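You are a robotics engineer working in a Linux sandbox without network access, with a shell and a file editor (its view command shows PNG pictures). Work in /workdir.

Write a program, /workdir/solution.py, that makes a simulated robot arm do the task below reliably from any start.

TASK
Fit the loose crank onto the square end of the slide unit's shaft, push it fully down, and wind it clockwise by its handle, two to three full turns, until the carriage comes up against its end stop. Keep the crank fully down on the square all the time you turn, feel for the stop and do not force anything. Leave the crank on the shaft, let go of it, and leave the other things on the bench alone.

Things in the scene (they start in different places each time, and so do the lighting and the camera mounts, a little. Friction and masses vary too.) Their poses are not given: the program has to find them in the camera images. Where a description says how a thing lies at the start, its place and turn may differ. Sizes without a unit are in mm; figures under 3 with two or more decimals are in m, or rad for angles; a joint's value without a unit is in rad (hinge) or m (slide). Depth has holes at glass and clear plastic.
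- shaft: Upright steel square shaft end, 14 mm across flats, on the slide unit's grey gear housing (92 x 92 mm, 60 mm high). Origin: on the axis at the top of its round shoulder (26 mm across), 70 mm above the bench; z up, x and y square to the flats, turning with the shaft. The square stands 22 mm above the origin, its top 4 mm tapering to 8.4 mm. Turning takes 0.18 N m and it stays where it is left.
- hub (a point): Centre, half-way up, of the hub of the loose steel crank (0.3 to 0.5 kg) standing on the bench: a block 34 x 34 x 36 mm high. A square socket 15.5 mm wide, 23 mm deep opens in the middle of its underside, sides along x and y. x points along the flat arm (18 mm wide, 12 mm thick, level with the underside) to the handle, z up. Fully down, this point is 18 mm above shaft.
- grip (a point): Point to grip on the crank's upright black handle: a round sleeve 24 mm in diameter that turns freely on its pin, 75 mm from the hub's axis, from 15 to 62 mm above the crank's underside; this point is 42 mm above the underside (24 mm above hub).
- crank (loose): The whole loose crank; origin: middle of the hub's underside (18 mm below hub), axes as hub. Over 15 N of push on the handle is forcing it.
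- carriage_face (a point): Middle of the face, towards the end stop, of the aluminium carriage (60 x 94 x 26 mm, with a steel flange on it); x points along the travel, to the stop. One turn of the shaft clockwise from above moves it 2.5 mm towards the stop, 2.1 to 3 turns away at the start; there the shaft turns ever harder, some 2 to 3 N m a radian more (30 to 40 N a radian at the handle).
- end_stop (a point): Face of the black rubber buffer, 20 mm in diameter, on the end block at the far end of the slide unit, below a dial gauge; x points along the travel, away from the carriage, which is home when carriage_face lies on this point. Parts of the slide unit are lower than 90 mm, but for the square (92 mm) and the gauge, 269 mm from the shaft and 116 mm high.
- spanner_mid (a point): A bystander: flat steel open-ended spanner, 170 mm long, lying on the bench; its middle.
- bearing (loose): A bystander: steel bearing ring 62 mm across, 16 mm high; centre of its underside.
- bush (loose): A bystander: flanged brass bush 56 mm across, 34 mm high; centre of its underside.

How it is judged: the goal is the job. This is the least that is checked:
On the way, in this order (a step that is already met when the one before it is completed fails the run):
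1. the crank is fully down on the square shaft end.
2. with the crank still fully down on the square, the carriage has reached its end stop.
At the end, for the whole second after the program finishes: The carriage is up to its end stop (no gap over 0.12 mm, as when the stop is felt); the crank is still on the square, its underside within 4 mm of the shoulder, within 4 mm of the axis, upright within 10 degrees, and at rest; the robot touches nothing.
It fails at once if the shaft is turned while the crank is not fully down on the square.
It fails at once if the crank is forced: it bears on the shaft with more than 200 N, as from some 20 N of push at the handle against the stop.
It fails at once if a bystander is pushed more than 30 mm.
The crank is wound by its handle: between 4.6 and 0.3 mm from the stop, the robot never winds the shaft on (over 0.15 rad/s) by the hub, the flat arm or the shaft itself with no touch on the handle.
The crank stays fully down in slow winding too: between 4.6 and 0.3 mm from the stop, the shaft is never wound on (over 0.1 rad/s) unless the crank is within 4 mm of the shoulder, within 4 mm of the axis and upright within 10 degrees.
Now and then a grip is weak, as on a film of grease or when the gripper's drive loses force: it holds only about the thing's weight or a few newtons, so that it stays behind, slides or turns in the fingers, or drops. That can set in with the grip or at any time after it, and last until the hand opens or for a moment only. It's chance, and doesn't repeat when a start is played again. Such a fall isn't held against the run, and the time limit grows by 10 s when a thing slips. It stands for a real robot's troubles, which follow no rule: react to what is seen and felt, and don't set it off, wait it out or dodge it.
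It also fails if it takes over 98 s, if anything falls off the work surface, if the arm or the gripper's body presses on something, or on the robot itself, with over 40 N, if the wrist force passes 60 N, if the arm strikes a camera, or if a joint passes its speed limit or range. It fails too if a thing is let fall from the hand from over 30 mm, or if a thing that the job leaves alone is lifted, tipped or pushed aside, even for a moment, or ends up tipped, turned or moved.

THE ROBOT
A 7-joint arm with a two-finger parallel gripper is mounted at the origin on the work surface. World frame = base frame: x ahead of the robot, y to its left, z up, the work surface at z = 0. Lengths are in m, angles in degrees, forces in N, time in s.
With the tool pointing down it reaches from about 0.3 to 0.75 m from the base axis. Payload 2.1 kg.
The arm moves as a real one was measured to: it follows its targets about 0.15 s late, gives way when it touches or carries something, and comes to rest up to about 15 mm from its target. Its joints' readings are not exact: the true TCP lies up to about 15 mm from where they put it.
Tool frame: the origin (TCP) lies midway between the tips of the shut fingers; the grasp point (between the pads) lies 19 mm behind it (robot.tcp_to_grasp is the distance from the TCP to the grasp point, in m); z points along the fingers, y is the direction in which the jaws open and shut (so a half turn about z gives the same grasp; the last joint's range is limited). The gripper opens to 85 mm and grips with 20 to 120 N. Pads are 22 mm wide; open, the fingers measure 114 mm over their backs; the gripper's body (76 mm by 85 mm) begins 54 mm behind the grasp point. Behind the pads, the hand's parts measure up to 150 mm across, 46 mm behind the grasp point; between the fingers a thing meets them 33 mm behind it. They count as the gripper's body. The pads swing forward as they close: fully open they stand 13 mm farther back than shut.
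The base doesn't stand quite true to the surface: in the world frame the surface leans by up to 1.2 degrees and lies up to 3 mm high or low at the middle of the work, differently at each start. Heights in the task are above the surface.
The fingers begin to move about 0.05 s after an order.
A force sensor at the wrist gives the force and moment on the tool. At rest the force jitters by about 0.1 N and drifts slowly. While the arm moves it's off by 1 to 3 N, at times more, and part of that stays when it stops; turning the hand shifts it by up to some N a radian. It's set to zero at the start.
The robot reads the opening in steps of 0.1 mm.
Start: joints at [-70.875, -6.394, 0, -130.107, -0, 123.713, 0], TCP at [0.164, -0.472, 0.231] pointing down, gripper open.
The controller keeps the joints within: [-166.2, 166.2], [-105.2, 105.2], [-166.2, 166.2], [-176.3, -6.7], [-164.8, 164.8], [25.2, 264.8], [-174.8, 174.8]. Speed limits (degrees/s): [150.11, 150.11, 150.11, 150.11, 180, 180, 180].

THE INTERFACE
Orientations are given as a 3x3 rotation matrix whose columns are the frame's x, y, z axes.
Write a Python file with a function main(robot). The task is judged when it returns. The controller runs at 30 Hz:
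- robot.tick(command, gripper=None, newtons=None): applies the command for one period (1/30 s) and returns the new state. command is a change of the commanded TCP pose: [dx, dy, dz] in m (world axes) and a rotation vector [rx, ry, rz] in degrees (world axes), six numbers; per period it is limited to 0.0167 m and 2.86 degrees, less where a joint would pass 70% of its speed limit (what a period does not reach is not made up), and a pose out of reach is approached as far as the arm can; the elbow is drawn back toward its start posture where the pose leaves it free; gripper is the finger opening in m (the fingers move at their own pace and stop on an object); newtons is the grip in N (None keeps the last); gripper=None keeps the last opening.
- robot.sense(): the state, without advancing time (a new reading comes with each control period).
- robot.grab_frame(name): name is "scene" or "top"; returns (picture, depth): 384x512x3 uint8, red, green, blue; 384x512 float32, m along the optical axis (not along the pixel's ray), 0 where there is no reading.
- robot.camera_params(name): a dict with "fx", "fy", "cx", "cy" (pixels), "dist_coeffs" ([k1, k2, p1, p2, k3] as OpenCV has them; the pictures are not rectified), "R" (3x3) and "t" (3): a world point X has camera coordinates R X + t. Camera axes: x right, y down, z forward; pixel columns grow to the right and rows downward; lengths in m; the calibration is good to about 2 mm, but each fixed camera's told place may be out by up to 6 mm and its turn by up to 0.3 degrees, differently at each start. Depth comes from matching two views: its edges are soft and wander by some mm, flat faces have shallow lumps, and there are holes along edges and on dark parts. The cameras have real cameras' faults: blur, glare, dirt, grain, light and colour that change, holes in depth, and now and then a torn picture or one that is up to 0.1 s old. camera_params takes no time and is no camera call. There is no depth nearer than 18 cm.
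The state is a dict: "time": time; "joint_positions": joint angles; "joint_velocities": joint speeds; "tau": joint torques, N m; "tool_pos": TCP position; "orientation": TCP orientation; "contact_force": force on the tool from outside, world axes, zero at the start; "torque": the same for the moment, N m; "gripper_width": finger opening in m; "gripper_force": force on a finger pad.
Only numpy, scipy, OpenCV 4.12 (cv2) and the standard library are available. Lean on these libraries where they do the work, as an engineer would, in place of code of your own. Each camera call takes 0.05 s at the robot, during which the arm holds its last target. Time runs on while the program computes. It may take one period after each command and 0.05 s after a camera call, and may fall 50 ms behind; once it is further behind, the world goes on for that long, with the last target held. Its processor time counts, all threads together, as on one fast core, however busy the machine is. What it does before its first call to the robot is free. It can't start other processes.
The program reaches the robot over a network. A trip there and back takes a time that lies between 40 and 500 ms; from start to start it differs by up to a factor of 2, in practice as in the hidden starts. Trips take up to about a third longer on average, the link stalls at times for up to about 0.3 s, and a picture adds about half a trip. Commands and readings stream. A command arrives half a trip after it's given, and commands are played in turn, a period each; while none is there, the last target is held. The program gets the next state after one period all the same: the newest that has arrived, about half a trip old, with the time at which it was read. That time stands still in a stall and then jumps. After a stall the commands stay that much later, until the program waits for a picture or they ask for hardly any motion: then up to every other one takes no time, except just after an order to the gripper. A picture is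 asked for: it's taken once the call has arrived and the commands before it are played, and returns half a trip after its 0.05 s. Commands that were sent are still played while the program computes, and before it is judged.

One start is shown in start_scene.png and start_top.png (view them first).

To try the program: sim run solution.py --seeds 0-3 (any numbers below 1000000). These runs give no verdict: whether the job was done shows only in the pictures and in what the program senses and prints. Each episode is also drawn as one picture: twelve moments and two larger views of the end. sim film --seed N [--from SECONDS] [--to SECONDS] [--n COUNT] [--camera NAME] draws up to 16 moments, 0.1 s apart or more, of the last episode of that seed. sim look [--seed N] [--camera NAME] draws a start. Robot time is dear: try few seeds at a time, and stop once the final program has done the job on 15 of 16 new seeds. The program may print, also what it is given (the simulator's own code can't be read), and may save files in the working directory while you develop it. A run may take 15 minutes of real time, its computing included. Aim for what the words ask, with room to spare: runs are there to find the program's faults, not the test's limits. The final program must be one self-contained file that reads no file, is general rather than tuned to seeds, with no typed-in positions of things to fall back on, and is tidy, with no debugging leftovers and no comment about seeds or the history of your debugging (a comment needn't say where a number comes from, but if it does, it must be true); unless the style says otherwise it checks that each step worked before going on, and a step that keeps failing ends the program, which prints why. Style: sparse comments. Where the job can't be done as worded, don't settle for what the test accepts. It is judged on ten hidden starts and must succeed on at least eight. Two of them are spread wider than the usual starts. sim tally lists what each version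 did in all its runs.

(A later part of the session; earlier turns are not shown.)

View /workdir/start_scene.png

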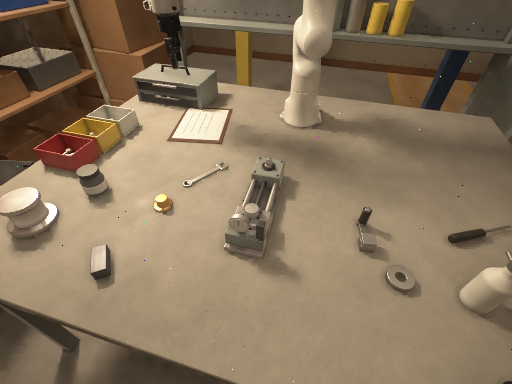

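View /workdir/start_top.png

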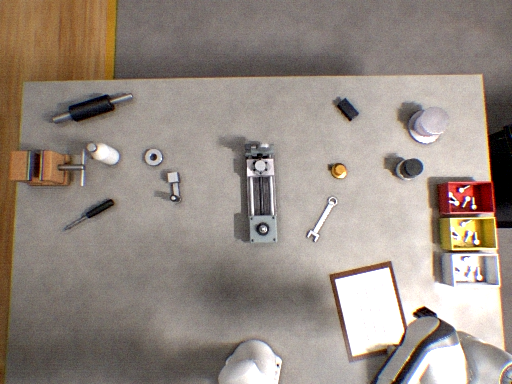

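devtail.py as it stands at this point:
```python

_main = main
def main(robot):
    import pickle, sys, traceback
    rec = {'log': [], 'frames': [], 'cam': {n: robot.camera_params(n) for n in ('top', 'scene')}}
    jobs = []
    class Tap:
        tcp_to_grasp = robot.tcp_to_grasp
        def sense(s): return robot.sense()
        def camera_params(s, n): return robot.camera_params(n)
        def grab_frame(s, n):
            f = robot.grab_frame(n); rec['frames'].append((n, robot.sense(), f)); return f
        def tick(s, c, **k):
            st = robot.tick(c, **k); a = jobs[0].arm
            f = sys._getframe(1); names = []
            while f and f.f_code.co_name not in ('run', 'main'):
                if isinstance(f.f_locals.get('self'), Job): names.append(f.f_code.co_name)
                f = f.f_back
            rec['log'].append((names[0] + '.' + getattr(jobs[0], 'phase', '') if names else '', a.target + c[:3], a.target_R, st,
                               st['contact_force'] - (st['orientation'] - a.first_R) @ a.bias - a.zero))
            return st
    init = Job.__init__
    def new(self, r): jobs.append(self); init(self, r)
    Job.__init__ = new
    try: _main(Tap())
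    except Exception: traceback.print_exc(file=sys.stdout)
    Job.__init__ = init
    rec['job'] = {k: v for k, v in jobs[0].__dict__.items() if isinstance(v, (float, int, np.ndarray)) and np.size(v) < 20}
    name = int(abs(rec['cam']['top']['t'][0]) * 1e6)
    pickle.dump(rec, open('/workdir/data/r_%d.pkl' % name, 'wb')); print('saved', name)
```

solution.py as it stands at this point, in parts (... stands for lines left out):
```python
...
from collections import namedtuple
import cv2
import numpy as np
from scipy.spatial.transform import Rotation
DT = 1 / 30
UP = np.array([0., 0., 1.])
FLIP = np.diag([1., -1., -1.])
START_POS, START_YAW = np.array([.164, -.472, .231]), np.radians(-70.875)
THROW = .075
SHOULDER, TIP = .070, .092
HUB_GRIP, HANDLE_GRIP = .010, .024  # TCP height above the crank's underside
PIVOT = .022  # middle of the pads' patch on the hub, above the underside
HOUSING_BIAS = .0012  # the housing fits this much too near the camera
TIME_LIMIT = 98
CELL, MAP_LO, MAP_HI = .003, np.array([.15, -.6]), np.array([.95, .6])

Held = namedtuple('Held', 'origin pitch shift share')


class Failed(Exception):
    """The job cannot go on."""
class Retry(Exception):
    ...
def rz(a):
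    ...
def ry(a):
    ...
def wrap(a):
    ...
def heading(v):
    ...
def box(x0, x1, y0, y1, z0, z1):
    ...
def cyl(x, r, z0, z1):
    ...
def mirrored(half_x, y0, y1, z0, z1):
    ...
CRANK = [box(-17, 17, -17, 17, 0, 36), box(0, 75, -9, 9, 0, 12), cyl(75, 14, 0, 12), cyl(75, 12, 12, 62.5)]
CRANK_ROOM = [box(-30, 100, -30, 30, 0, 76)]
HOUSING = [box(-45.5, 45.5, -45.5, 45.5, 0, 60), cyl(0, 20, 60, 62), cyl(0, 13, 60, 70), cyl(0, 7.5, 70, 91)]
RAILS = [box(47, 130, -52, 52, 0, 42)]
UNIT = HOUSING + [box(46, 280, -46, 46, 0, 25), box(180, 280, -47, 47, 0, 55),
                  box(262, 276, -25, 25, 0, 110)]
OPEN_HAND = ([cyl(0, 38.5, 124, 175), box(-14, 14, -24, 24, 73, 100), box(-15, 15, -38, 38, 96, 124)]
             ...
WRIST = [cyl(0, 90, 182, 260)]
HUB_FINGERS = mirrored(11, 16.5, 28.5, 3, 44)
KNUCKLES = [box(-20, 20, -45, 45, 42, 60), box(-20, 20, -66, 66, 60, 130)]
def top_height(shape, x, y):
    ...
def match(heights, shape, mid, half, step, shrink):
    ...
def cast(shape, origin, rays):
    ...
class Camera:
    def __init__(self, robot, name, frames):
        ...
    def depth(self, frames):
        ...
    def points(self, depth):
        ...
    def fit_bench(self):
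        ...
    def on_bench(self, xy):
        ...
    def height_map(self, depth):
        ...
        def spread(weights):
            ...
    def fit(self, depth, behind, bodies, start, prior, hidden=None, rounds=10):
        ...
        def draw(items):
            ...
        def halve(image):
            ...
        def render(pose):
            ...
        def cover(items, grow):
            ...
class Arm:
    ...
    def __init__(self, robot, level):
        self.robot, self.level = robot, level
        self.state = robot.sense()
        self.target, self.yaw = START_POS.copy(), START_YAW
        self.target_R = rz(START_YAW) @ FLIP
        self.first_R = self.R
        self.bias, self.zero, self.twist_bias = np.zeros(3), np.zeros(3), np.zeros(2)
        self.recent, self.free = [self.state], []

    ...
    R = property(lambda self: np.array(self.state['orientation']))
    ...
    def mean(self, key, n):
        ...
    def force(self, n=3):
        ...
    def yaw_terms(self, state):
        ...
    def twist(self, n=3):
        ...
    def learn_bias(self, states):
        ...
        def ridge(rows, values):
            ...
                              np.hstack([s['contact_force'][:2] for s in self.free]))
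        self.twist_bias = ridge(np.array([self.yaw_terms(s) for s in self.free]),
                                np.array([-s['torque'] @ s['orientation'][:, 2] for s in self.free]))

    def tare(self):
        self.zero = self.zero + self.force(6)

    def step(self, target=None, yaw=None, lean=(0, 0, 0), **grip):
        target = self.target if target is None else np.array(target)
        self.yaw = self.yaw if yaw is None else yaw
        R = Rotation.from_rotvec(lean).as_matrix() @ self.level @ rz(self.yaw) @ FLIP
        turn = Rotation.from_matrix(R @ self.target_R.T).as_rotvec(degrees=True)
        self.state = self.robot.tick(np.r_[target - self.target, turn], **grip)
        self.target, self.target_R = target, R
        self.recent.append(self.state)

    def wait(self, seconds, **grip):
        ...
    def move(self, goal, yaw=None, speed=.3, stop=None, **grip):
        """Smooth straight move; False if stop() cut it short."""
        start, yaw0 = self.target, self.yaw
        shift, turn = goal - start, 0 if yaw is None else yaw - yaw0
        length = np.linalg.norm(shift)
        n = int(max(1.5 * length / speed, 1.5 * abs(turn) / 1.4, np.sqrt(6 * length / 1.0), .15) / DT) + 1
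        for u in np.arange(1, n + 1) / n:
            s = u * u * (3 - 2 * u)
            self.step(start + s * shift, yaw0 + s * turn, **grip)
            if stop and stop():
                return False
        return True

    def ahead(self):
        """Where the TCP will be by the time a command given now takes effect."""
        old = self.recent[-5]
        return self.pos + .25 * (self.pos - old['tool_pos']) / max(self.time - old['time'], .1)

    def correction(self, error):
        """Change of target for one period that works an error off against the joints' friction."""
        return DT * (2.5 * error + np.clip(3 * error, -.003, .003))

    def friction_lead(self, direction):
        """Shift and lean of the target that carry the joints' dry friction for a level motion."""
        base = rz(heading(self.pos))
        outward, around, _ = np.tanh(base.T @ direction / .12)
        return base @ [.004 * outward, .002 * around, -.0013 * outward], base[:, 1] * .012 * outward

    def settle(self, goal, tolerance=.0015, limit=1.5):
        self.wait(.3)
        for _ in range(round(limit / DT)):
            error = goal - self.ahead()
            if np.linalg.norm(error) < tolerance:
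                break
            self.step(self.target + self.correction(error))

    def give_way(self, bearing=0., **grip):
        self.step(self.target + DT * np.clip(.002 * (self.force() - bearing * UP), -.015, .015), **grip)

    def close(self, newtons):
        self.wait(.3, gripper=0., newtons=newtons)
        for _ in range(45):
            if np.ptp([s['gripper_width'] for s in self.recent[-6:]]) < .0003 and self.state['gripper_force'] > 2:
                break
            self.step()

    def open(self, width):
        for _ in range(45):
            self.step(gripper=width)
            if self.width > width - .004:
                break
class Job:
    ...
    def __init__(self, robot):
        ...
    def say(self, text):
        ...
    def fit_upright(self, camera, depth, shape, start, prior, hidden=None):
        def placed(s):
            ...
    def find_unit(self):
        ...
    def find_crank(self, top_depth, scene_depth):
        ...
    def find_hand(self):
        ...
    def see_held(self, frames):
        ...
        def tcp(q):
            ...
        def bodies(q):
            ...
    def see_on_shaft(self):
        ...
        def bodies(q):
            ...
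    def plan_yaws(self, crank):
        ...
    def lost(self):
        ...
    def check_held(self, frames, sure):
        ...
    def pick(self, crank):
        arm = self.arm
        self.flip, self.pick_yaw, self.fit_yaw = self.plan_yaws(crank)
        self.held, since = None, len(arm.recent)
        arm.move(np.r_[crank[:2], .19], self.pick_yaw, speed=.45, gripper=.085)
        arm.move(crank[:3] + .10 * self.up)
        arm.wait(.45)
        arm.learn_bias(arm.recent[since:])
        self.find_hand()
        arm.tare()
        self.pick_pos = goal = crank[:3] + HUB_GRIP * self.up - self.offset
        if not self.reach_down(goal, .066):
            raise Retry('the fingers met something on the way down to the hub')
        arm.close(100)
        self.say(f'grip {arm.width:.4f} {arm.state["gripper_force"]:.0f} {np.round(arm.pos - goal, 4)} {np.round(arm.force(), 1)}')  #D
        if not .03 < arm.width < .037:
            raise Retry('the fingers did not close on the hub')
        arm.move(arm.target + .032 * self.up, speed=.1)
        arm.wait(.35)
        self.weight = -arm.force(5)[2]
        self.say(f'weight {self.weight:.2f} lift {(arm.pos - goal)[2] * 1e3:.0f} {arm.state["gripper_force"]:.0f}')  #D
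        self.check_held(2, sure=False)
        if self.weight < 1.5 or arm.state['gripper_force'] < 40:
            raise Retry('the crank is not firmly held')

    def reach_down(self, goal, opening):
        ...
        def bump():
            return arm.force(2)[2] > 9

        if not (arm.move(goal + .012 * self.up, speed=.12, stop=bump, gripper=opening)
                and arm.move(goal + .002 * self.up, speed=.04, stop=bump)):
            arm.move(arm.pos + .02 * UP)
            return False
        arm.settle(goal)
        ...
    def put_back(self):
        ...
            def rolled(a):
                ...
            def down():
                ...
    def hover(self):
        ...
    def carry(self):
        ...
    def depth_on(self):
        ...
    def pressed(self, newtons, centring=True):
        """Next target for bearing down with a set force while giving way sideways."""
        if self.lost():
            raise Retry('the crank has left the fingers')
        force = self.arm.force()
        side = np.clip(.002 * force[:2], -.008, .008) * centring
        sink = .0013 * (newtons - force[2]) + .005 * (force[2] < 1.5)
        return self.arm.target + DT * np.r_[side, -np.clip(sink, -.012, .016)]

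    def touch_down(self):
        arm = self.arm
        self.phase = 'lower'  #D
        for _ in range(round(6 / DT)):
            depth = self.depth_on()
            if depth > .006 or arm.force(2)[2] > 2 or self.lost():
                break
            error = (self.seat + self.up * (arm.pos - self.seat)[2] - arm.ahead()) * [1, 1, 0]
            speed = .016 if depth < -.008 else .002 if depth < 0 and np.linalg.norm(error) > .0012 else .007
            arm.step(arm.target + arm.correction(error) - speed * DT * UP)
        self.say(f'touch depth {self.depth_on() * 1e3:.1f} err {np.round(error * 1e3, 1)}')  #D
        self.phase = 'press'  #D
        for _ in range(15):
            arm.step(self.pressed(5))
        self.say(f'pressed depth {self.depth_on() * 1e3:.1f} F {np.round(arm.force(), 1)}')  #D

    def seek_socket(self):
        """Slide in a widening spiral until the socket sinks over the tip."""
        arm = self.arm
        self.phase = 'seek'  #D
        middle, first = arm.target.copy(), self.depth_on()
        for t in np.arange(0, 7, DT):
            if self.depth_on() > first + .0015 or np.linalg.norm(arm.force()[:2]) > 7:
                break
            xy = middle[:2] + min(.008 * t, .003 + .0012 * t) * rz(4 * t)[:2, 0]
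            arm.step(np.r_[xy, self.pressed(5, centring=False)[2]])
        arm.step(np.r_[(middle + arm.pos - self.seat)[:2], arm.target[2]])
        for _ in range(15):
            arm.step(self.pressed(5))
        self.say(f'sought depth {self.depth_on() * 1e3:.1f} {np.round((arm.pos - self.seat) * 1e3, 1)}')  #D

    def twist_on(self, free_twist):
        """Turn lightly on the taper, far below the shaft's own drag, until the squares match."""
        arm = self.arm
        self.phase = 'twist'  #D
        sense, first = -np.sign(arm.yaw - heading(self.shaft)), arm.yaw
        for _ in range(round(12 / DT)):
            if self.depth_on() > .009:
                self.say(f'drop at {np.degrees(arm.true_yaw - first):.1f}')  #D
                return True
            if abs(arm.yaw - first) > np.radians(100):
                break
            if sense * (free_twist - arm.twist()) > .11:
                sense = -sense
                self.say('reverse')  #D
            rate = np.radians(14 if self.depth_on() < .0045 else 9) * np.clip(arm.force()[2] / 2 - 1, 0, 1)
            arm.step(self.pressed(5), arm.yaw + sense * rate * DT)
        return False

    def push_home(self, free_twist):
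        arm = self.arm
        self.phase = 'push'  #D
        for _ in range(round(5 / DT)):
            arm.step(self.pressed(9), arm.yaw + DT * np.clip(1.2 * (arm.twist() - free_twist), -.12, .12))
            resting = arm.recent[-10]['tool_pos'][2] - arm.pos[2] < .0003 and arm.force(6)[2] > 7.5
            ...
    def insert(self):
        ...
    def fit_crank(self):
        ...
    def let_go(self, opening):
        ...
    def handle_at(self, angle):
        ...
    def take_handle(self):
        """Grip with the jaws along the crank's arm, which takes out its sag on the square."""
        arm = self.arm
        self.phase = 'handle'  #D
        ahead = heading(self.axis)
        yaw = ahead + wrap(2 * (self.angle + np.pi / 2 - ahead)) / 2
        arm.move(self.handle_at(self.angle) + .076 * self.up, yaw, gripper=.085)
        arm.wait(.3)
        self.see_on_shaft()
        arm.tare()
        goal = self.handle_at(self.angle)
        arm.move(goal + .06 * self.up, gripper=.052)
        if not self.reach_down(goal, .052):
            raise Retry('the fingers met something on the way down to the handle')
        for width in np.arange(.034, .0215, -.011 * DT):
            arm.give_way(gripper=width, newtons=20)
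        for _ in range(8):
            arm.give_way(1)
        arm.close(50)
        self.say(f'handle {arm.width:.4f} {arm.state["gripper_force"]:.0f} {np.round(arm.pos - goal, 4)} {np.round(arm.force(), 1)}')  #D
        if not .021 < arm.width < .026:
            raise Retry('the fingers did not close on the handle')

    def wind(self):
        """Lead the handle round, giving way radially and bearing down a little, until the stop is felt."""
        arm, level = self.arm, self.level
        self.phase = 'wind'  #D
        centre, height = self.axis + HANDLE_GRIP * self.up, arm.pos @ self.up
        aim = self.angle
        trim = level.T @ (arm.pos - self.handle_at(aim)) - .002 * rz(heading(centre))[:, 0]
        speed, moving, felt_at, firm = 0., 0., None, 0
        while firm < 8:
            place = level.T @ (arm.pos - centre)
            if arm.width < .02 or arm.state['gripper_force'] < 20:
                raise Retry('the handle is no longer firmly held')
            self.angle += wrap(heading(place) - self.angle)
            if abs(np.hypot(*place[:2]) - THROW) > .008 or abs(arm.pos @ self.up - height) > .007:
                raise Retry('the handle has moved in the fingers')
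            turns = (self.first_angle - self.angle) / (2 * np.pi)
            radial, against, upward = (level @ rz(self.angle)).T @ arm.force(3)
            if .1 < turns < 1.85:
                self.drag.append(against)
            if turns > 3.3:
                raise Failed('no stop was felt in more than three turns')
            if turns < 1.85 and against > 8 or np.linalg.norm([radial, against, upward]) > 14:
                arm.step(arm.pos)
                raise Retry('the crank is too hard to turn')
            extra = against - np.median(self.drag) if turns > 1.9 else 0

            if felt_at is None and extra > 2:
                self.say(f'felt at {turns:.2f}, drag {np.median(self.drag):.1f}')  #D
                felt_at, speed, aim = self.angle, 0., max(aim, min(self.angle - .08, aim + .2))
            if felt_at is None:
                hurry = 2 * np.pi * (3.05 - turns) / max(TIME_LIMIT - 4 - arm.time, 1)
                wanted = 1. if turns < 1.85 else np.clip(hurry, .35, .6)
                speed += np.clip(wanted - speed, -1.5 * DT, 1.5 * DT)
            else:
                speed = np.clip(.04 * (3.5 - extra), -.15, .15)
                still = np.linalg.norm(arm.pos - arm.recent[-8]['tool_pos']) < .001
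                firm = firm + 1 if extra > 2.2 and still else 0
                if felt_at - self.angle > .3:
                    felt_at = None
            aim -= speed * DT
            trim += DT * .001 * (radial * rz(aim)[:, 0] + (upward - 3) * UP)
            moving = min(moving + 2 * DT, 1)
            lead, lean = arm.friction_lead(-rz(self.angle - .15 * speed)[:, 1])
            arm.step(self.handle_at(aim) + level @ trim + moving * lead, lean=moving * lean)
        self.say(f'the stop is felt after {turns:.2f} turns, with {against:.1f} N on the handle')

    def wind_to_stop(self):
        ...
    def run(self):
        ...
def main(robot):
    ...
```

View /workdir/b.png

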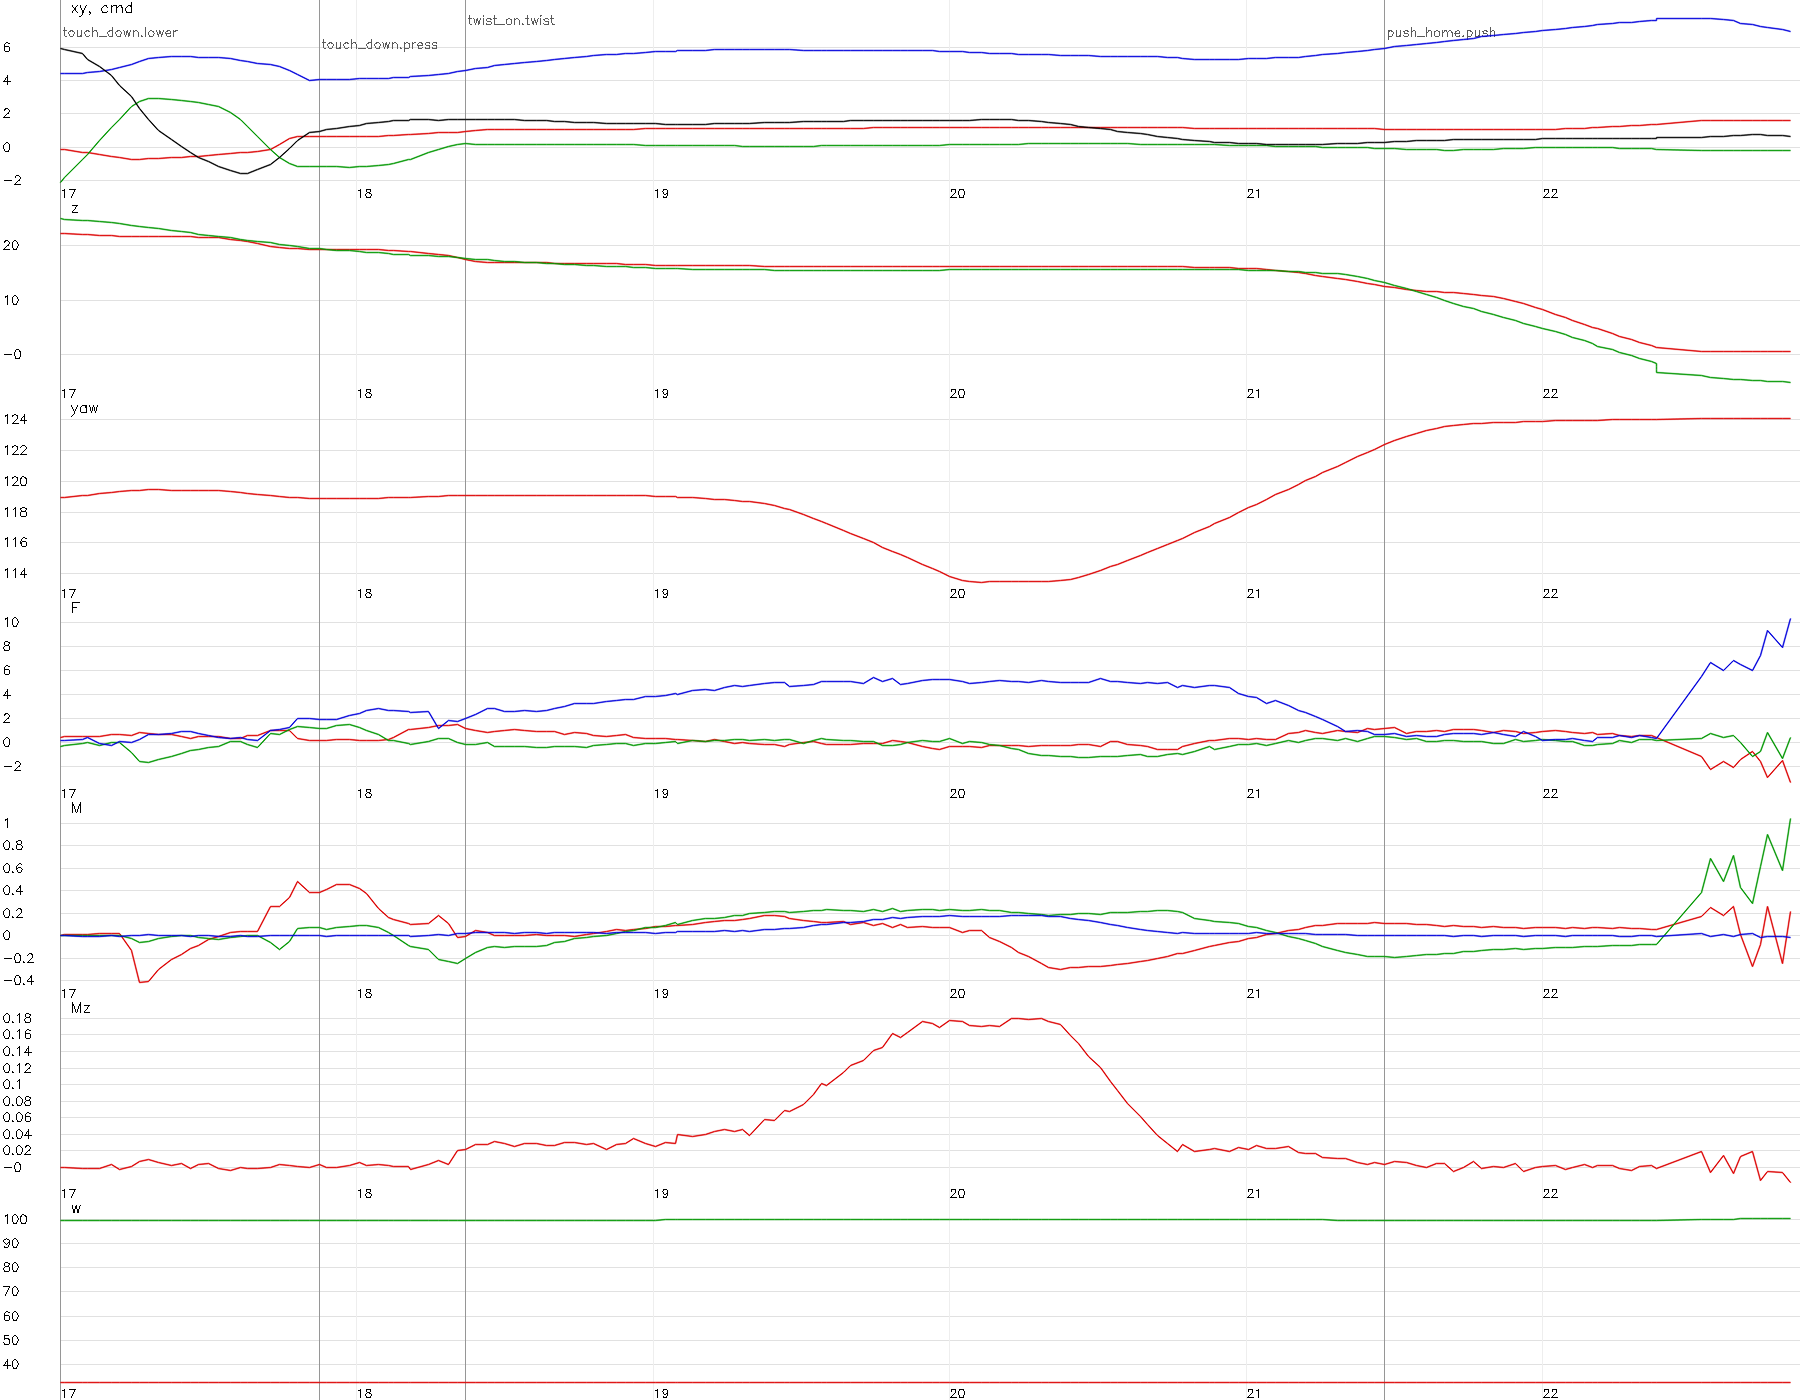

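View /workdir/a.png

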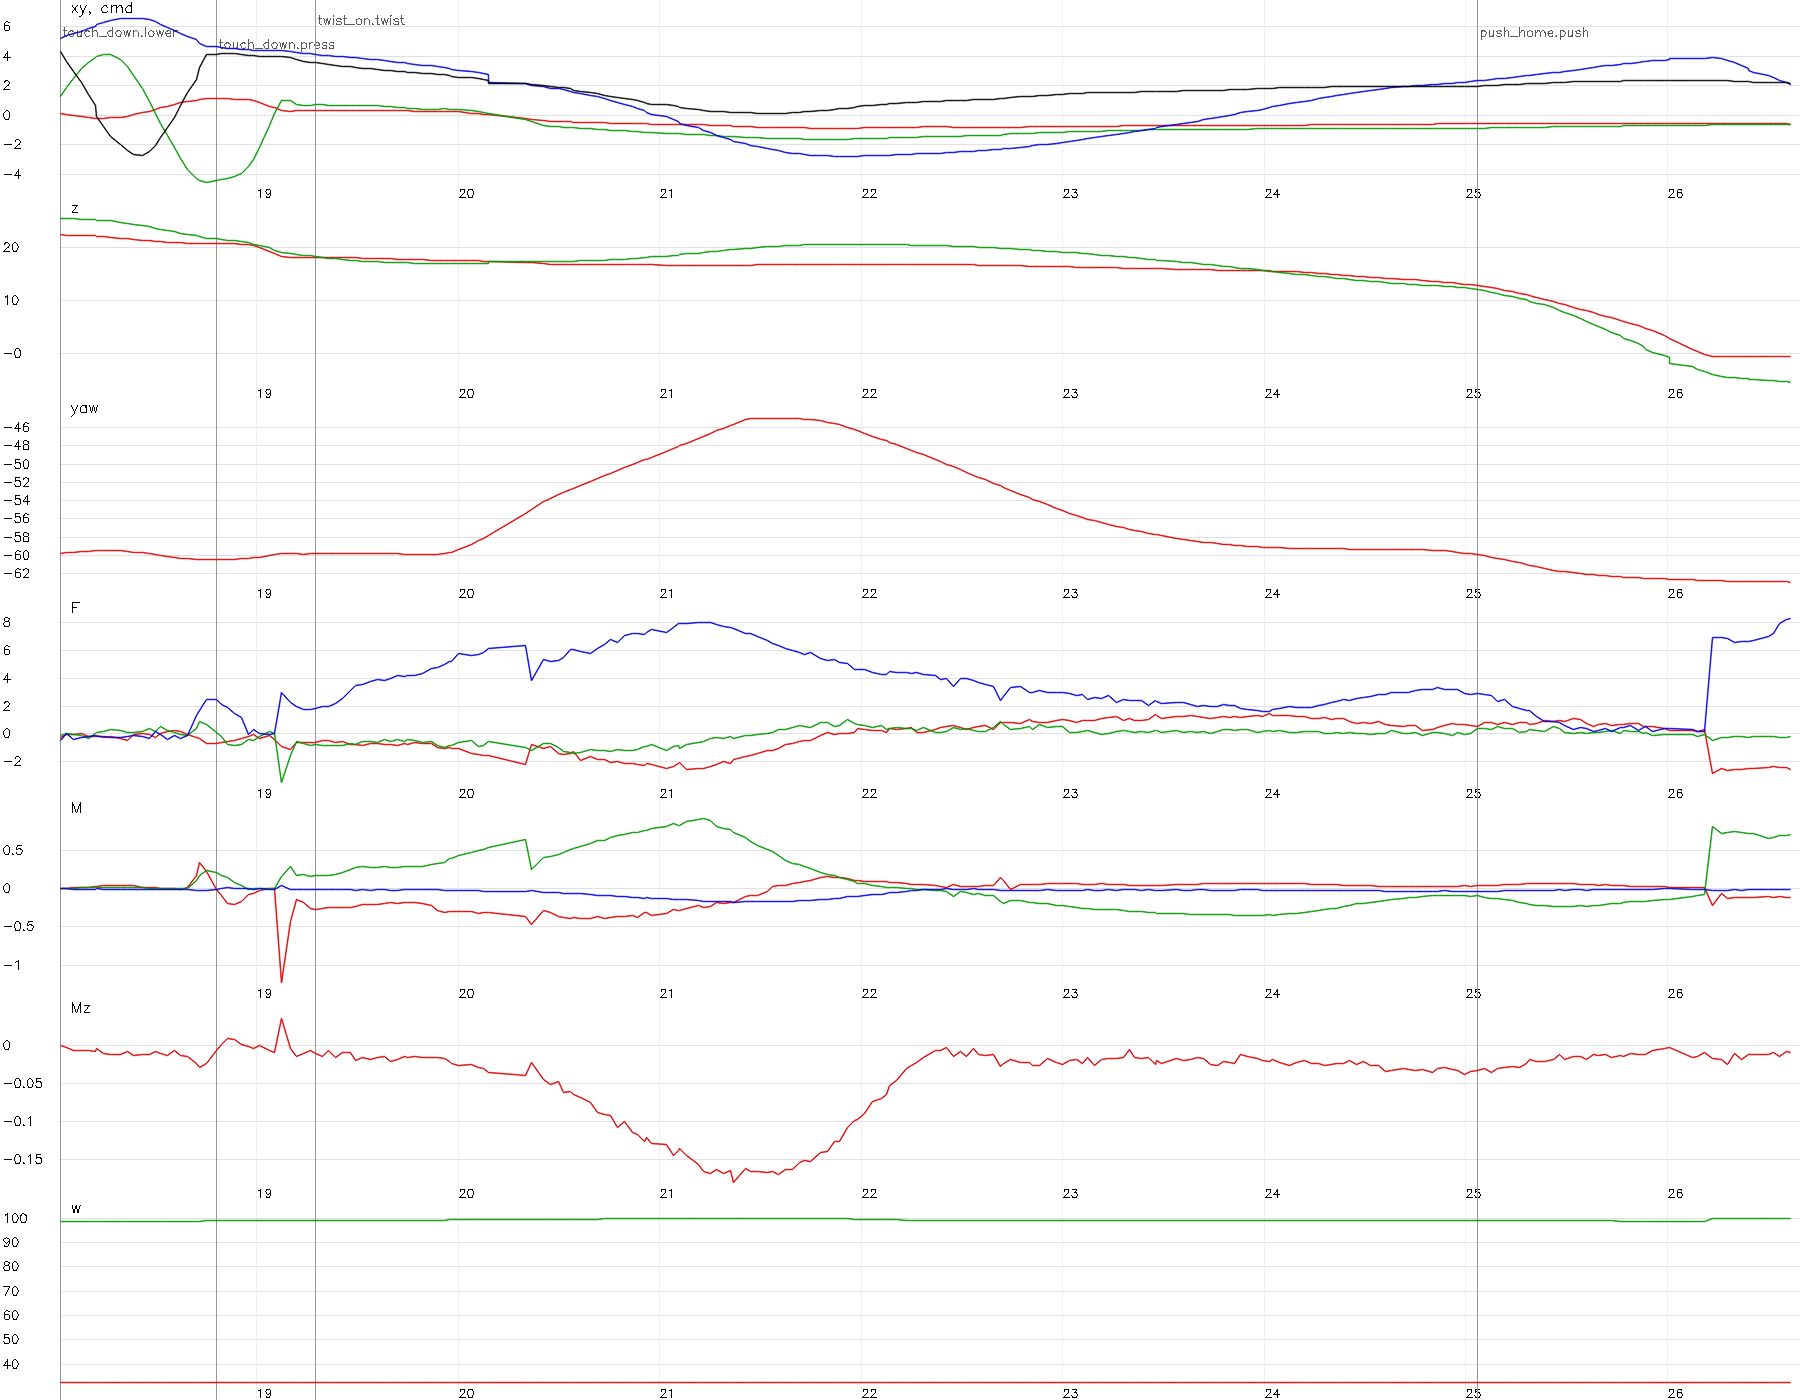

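```bash
cd /workdir; python3 - <<'E'
s=open('solution.py').read()
def rep(a,b):
    global s
    assert s.count(a)==1,(s.count(a),a); s=s.replace(a,b)
def between(a,b,new):
    global s
    i=s.index(a); j=s.index(b,i); s=s[:i]+new+s[j:]
between("    def ahead(self):","    def friction_lead",'''    def correction(self, goal):
        """Change of target for one period that works the TCP to a goal against the joints' friction."""
        base, old = rz(heading(self.pos)), self.recent[-5]
        velocity = base.T @ (self.pos - old['tool_pos']) / max(self.time - old['time'], .1)
        error = base.T @ (goal - self.pos) - [.2, 0, 0] * velocity
        return DT * base @ ([2.2, 1.2, 1.2] * error + np.clip([3, .8, 1.5] * error, -.003, .003))

''')
between("    def settle(self,","    def give_way",'''    def settle(self, goal):
        self.wait(.3)
        for _ in range(round(1.2 / DT)):
            if np.linalg.norm(goal - self.pos) < .002:
                break
            self.step(self.target + self.correction(goal))

''')
between("    def close(self","    def open(",'''    def close(self, newtons):
        for _ in range(round(1.3 / DT)):
            self.step(gripper=0., newtons=newtons)
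            if self.mean('gripper_force', 4) > .9 * newtons:
                break

''')
rep("""        self.zero = self.zero + self.force(6)""","""        self.wait(.2)
        self.zero = self.zero + self.force(6)""")
rep("def step(self, target=None, yaw=None, lean=(0, 0, 0), **grip):","def step(self, target=None, yaw=None, **grip):")
rep("Rotation.from_rotvec(lean)","Rotation.from_rotvec(self.lean)")
rep("self.target, self.yaw = START_POS.copy(), START_YAW","self.target, self.yaw, self.lean = START_POS.copy(), START_YAW, np.zeros(3)")
rep("""            s = u * u * (3 - 2 * u)
""","""            s = u * u * (3 - 2 * u)
            self.lean = self.lean * (1 - s)
""")
rep("""            error = (self.seat + self.up * (arm.pos - self.seat)[2] - arm.ahead()) * [1, 1, 0]
""","""            on_axis = self.seat + self.up * (arm.pos - self.seat)[2]
            error = on_axis - arm.pos
""")
rep("arm.correction(error) - speed","arm.correction(on_axis) - speed")
rep("np.linalg.norm(error) > .0012 else .007","np.linalg.norm(error) > .0012 else .008")
rep("""sink = .0013 * (newtons - force[2]) + .005 * (force[2] < 1.5)""","""sink = .0018 * (newtons - force[2]) + .004 * (force[2] < 1.5)""")
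s=s.replace("self.pressed(5","self.pressed(PRESS")
rep("TIME_LIMIT = 98\n","PRESS = 4.5\nTIME_LIMIT = 98\n")
between("        sense, first = -np.sign","        return False\n\n    def push_home",'''        sense, first = -np.sign(arm.yaw - heading(self.shaft)), arm.yaw
        limit, swept, seen = .06, 0., []
        for _ in range(round(14 / DT)):
            if self.depth_on() > .009:
                self.say(f'drop at {np.degrees(arm.true_yaw - first):.1f} resist {np.round(np.percentile(seen + [0], [0, 50, 100]), 3)}')  #D
                return True
            if swept > np.radians(100) or abs(arm.yaw - heading(self.shaft)) > 2.85:
                break
            resistance = sense * (free_twist - arm.twist(2))
            seen.append(sense * resistance)  #D
            yaw = arm.yaw
            if resistance > limit:  # wedging up the taper: the match lies the other way
                sense, limit, swept = -sense, min(limit + .025, .11), 0.
                yaw = arm.true_yaw + sense * .02
                self.say('reverse')  #D
            rate = (min(.08 + 1.2 * swept, .25 if self.depth_on() < .005 else .16)
                    * np.clip(arm.force()[2] / 1.5 - 1.2, 0, 1) * np.clip((limit + .015 - resistance) / .04, .3, 1))
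            swept += rate * DT
            arm.step(self.pressed(PRESS), yaw + sense * rate * DT)
''')
rep("""            lead, lean = arm.friction_lead(-rz(self.angle - .15 * speed)[:, 1])
            arm.step(self.handle_at(aim) + level @ trim + moving * lead, lean=moving * lean)
""","""            if felt_at is None:
                lead, arm.lean = moving * arm.friction_lead(-rz(aim + .08)[:, 1])
            arm.step(self.handle_at(aim) + level @ trim + lead)
""")
rep("speed, moving, felt_at, firm = 0., 0., None, 0","speed, moving, lead, felt_at, firm = 0., 0., np.zeros(3), None, 0")
rep("return base @ [.004 * outward, .002 * around, -.0013 * outward], base[:, 1] * .012 * outward","return np.array([[.004 * outward, .002 * around, -.0015 * outward], [0, .012 * outward, 0]]) @ base.T")
rep("wanted = 1. if turns < 1.85 else np.clip(hurry, .35, .6)","wanted = 1.1 if turns < 1.85 else np.clip(hurry, .35, .55)")
rep("goal = self.handle_at(self.angle)\n","goal = self.handle_at(self.angle) + .0015 * rz(self.angle)[:, 0]\n")
rep("self.weight = -arm.force(5)[2]","weight = -arm.force(5)[2]"); s=s.replace("self.weight","weight")
open('solution.py','w').write(s)

t=open('devtail.py').read()
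t=t.replace("""            st = robot.tick(c, **k); a = jobs[0].arm
""","""            a = jobs[0].arm
            if FAULT:
                kind, delay, span, width = FAULT[0]
                if 't0' not in F and a.state['gripper_force'] > 40 and (a.width > .03) == (kind == 'hub') and a.width > .02: F['t0'] = a.time
                if 't0' in F and 'on' not in F and a.time > F['t0'] + delay:
                    F['on'] = a.time; k = dict(k, gripper=width); print('FAULT on', a.time)
                elif 'on' in F and 'off' not in F:
                    if (k.get('gripper') or 0) > .04: F['off'] = 1
                    elif a.time > F['on'] + span: F['off'] = 1; k = dict(k, gripper=0.)
                    else: k = dict(k, gripper=width)
            st = robot.tick(c, **k)
""").replace("    jobs = []\n","    jobs = []; F = {}\n")
open('devtail.py','w').write(t)
E
cat > go.sh <<'E'
(cat solution.py; echo "FAULT=[$2]"; cat devtail.py) > dev.py; sim run dev.py --seeds $1 | grep -v drawn | tee -a runs.txt
E
sh go.sh 3,6,7,8
```

```text
seed 3: ran (55.5 s, 0.46 s of it while the program computed)
  peaks (forces smoothed over 0.04 s; joint_speed as a share of its limit): {'wrist_N': 10.03, 'joint_speed': 0.4}
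  printed:
      1.2 s  unit [ 0.4413  0.0484 -0.0052  0.0488] 0.13 0.98
      1.2 s  crank [3.9010e-01 3.1600e-01 3.6000e-03 5.6762e+00] 0.12 0.97
      7.1 s  hand [-0.0056 -0.0014 -0.0037] 0.91
     10.2 s  grip 0.0326 100 [ 0.0014  0.0004 -0.0002] [-1.4 -1.2  4.2]
     11.0 s  weight 3.29 lift 24 99
     11.4 s  held [-42.7 278.  -46.7] pitch 0.2 shift [-2.1 -2.1] off [-5.7 -1.8 -0.3] [0.99]
     14.8 s  held [-5.6  1.9 40.3] pitch -0.6 shift [-0.6  1.5] off [-4.7  2.1 -2.6] [0.98]
     17.6 s  touch depth 4.3 err [-0.9  0.  -0. ]
     18.1 s  pressed depth 5.9 F [-0.2 -0.5  4.6]
     18.9 s  reverse
     20.4 s  drop at 5.8 resist [-0.097 -0.044  0.   ]
     21.7 s  seated [ 0.9 -0.5  0.1] F [-2.6 -0.4  8.4]
     22.3 s  held [-0.2  0.4  1.3] pitch 1.3 shift [-1.1  2.1] off [-5.   2.1 -1.8] [0.99]
     22.3 s  the crank is fully down on the square
     26.6 s  free [ 0.6 -0.3 -0.6] turn 0.0 pitch 1.6 [0.97]
     30.8 s  handle 0.0229 49 [0.0007 0.0003 0.0002] [-1.   0.9  3. ]
     50.7 s  felt at 2.40, drag 2.9
     51.5 s  the stop is felt after 2.40 turns, with 5.7 N on the handle
     54.1 s  free [-0.5 -0.1 -1.2] turn 5.7 pitch 0.1 [0.99]
     54.1 s  done
    saved 32485
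seed 6: ran (60.2 s, 0.47 s of it while the program computed)
  peaks (forces smoothed over 0.04 s; joint_speed as a share of its limit): {'wrist_N': 10.19, 'joint_speed': 0.5}
  printed:
      1.9 s  unit [4.7750e-01 4.7600e-02 3.6000e-03 6.2236e+00] 0.17 0.98
      1.9 s  crank [ 6.4060e-01 -3.1930e-01  7.0000e-04  4.0725e+00] 0.16 0.95
      5.7 s  hand [-0.0019  0.0014 -0.0045] 0.86
      8.9 s  grip 0.0326 100 [ 0.0017 -0.0004  0.0002] [-1.3  0.6  1.5]
      9.7 s  weight 3.62 lift 24 99
     10.2 s  held [ 176.8 -369.3  -50.8] pitch 5.4 shift [ 2.5 -0. ] off [-1.9  3.1 -5.8] [0.99]
     14.9 s  held [-6.1 -5.2 39.1] pitch 0.7 shift [1.7 2.6] off [-5.2 -0.1 -4.9] [0.96]
     17.7 s  touch depth 4.6 err [-0.2  0.4 -0. ]
     18.2 s  pressed depth 7.3 F [-1.2 -0.3  3. ]
     18.8 s  reverse
     19.7 s  drop at -0.4 resist [0.    0.046 0.149]
     21.2 s  seated [-0.7 -0.1 -0.3] F [-1.9 -0.3  7.7]
     22.1 s  held [0.2 0.4 1.4] pitch 1.3 shift [ 1.9 -2.9] off [-4.   0.4  2.5] [0.99]
     22.1 s  the crank is fully down on the square
     26.6 s  free [0.4 0.2 1.2] turn -1.9 pitch 3.5 [0.98]
     30.7 s  handle 0.0231 48 [ 0.0027 -0.0007  0.0016] [-1.2  0.4  4.2]
     55.0 s  felt at 2.64, drag 2.7
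     56.0 s  the stop is felt after 2.64 turns, with 5.0 N on the handle
     58.8 s  free [ 0.5 -0.6  0.1] turn 5.2 pitch -0.1 [0.98]
     58.8 s  done
    saved 52572
seed 7: ran (60.66 s, 0.36 s of it while the program computed)
  peaks (forces smoothed over 0.04 s; joint_speed as a share of its limit): {'wrist_N': 10.58, 'joint_speed': 0.47}
  printed:
      1.6 s  unit [ 4.9780e-01 -3.1600e-02  3.2000e-03  6.1244e+00] 0.17 0.98
      1.6 s  crank [4.0480e-01 2.9630e-01 1.5000e-03 4.3903e+00] 0.11 0.98
      6.2 s  hand [-0.0087  0.0033  0.0007] 0.95
      9.2 s  grip 0.0325 101 [ 0.0008 -0.0009 -0.0004] [-1.5 -1.   4.1]
     10.0 s  weight 3.52 lift 24 99
     10.5 s  held [-86.5 340.1 -40.9] pitch 0.9 shift [-3.7  6. ] off [-9.9  0.6 -4.8] [0.99]
     14.6 s  held [-8.1  3.4 34.1] pitch 2.1 shift [-0.2 -3.5] off [-12.    8.4   3. ] [0.97]
     17.0 s  touch depth 3.6 err [-0.8  0.1 -0. ]
     17.5 s  pressed depth 3.9 F [-0.1 -0.4  4.1]
     21.6 s  drop at -34.3 resist [-0.032 -0.002  0.026]
     23.4 s  seated [-1.7 -0.7 -0.6] F [-1.7  0.2  8.2]
     24.1 s  held [0.7 0.3 0.7] pitch 1.8 shift [-2.7  0.9] off [-10.    6.6   0. ] [0.98]
     24.1 s  the crank is fully down on the square
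     28.4 s  free [0.7 0.5 0.9] turn -1.2 pitch 3.4 [0.99]
     32.5 s  handle 0.0229 48 [ 0.0009 -0.0005  0.0013] [-0.9  0.1  3.7]
     55.6 s  felt at 2.58, drag 2.9
     56.5 s  the stop is felt after 2.58 turns, with 5.3 N on the handle
     59.2 s  free [ 0.4 -1.5  0.6] turn 5.6 pitch 1.8 [0.97]
     59.2 s  done
    saved 37011
seed 8: ran (59.81 s, 0.41 s of it while the program computed)
  peaks (forces smoothed over 0.04 s; joint_speed as a share of its limit): {'wrist_N': 9.97, 'joint_speed': 0.57}
  printed:
      1.6 s  unit [ 0.4355  0.0264 -0.0026  0.1673] 0.18 0.96
      1.6 s  crank [ 6.0700e-01 -2.4630e-01 -1.0000e-03  2.8823e+00] 0.11 0.96
      5.4 s  hand [-0.0028  0.002  -0.0052] 0.84
      8.4 s  grip 0.0326 100 [ 0.0004 -0.0003 -0.0001] [-0.6  0.1  1.8]
      9.2 s  weight 3.21 lift 25 99
      9.6 s  held [ 187.8 -276.2  -45.6] pitch -1.8 shift [-2.3 -3.2] off [-4.1  2.3 -2.2] [0.96]
     13.7 s  held [-6.8 -6.  37.8] pitch 1.2 shift [1.5 4.7] off [-5.  -1.9 -9.7] [0.98]
     16.2 s  touch depth 3.0 err [-0.5 -0.4 -0. ]
     16.6 s  pressed depth 3.5 F [-0.8  0.3  4.5]
     21.0 s  drop at 42.0 resist [-0.01   0.01   0.038]
     22.4 s  seated [-1.1  0.8 -0.5] F [-2.5 -0.5  9.3]
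     23.1 s  held [-0.7 -0.2  1.1] pitch 2.1 shift [-0.3  1. ] off [-4.7 -0.8 -4.3] [0.98]
     23.1 s  the crank is fully down on the square
     27.4 s  free [-0.5  0.3 -0.2] turn 2.4 pitch 2.2 [0.99]
     31.5 s  handle 0.0229 48 [0.0013 0.0006 0.0005] [-1.  -0.3  3.6]
     54.9 s  felt at 2.60, drag 2.8
     55.7 s  the stop is felt after 2.60 turns, with 7.1 N on the handle
     58.4 s  free [-0.   0.8 -0.7] turn 5.0 pitch 1.3 [0.99]
     58.4 s  done
    saved 69818
4 run
```

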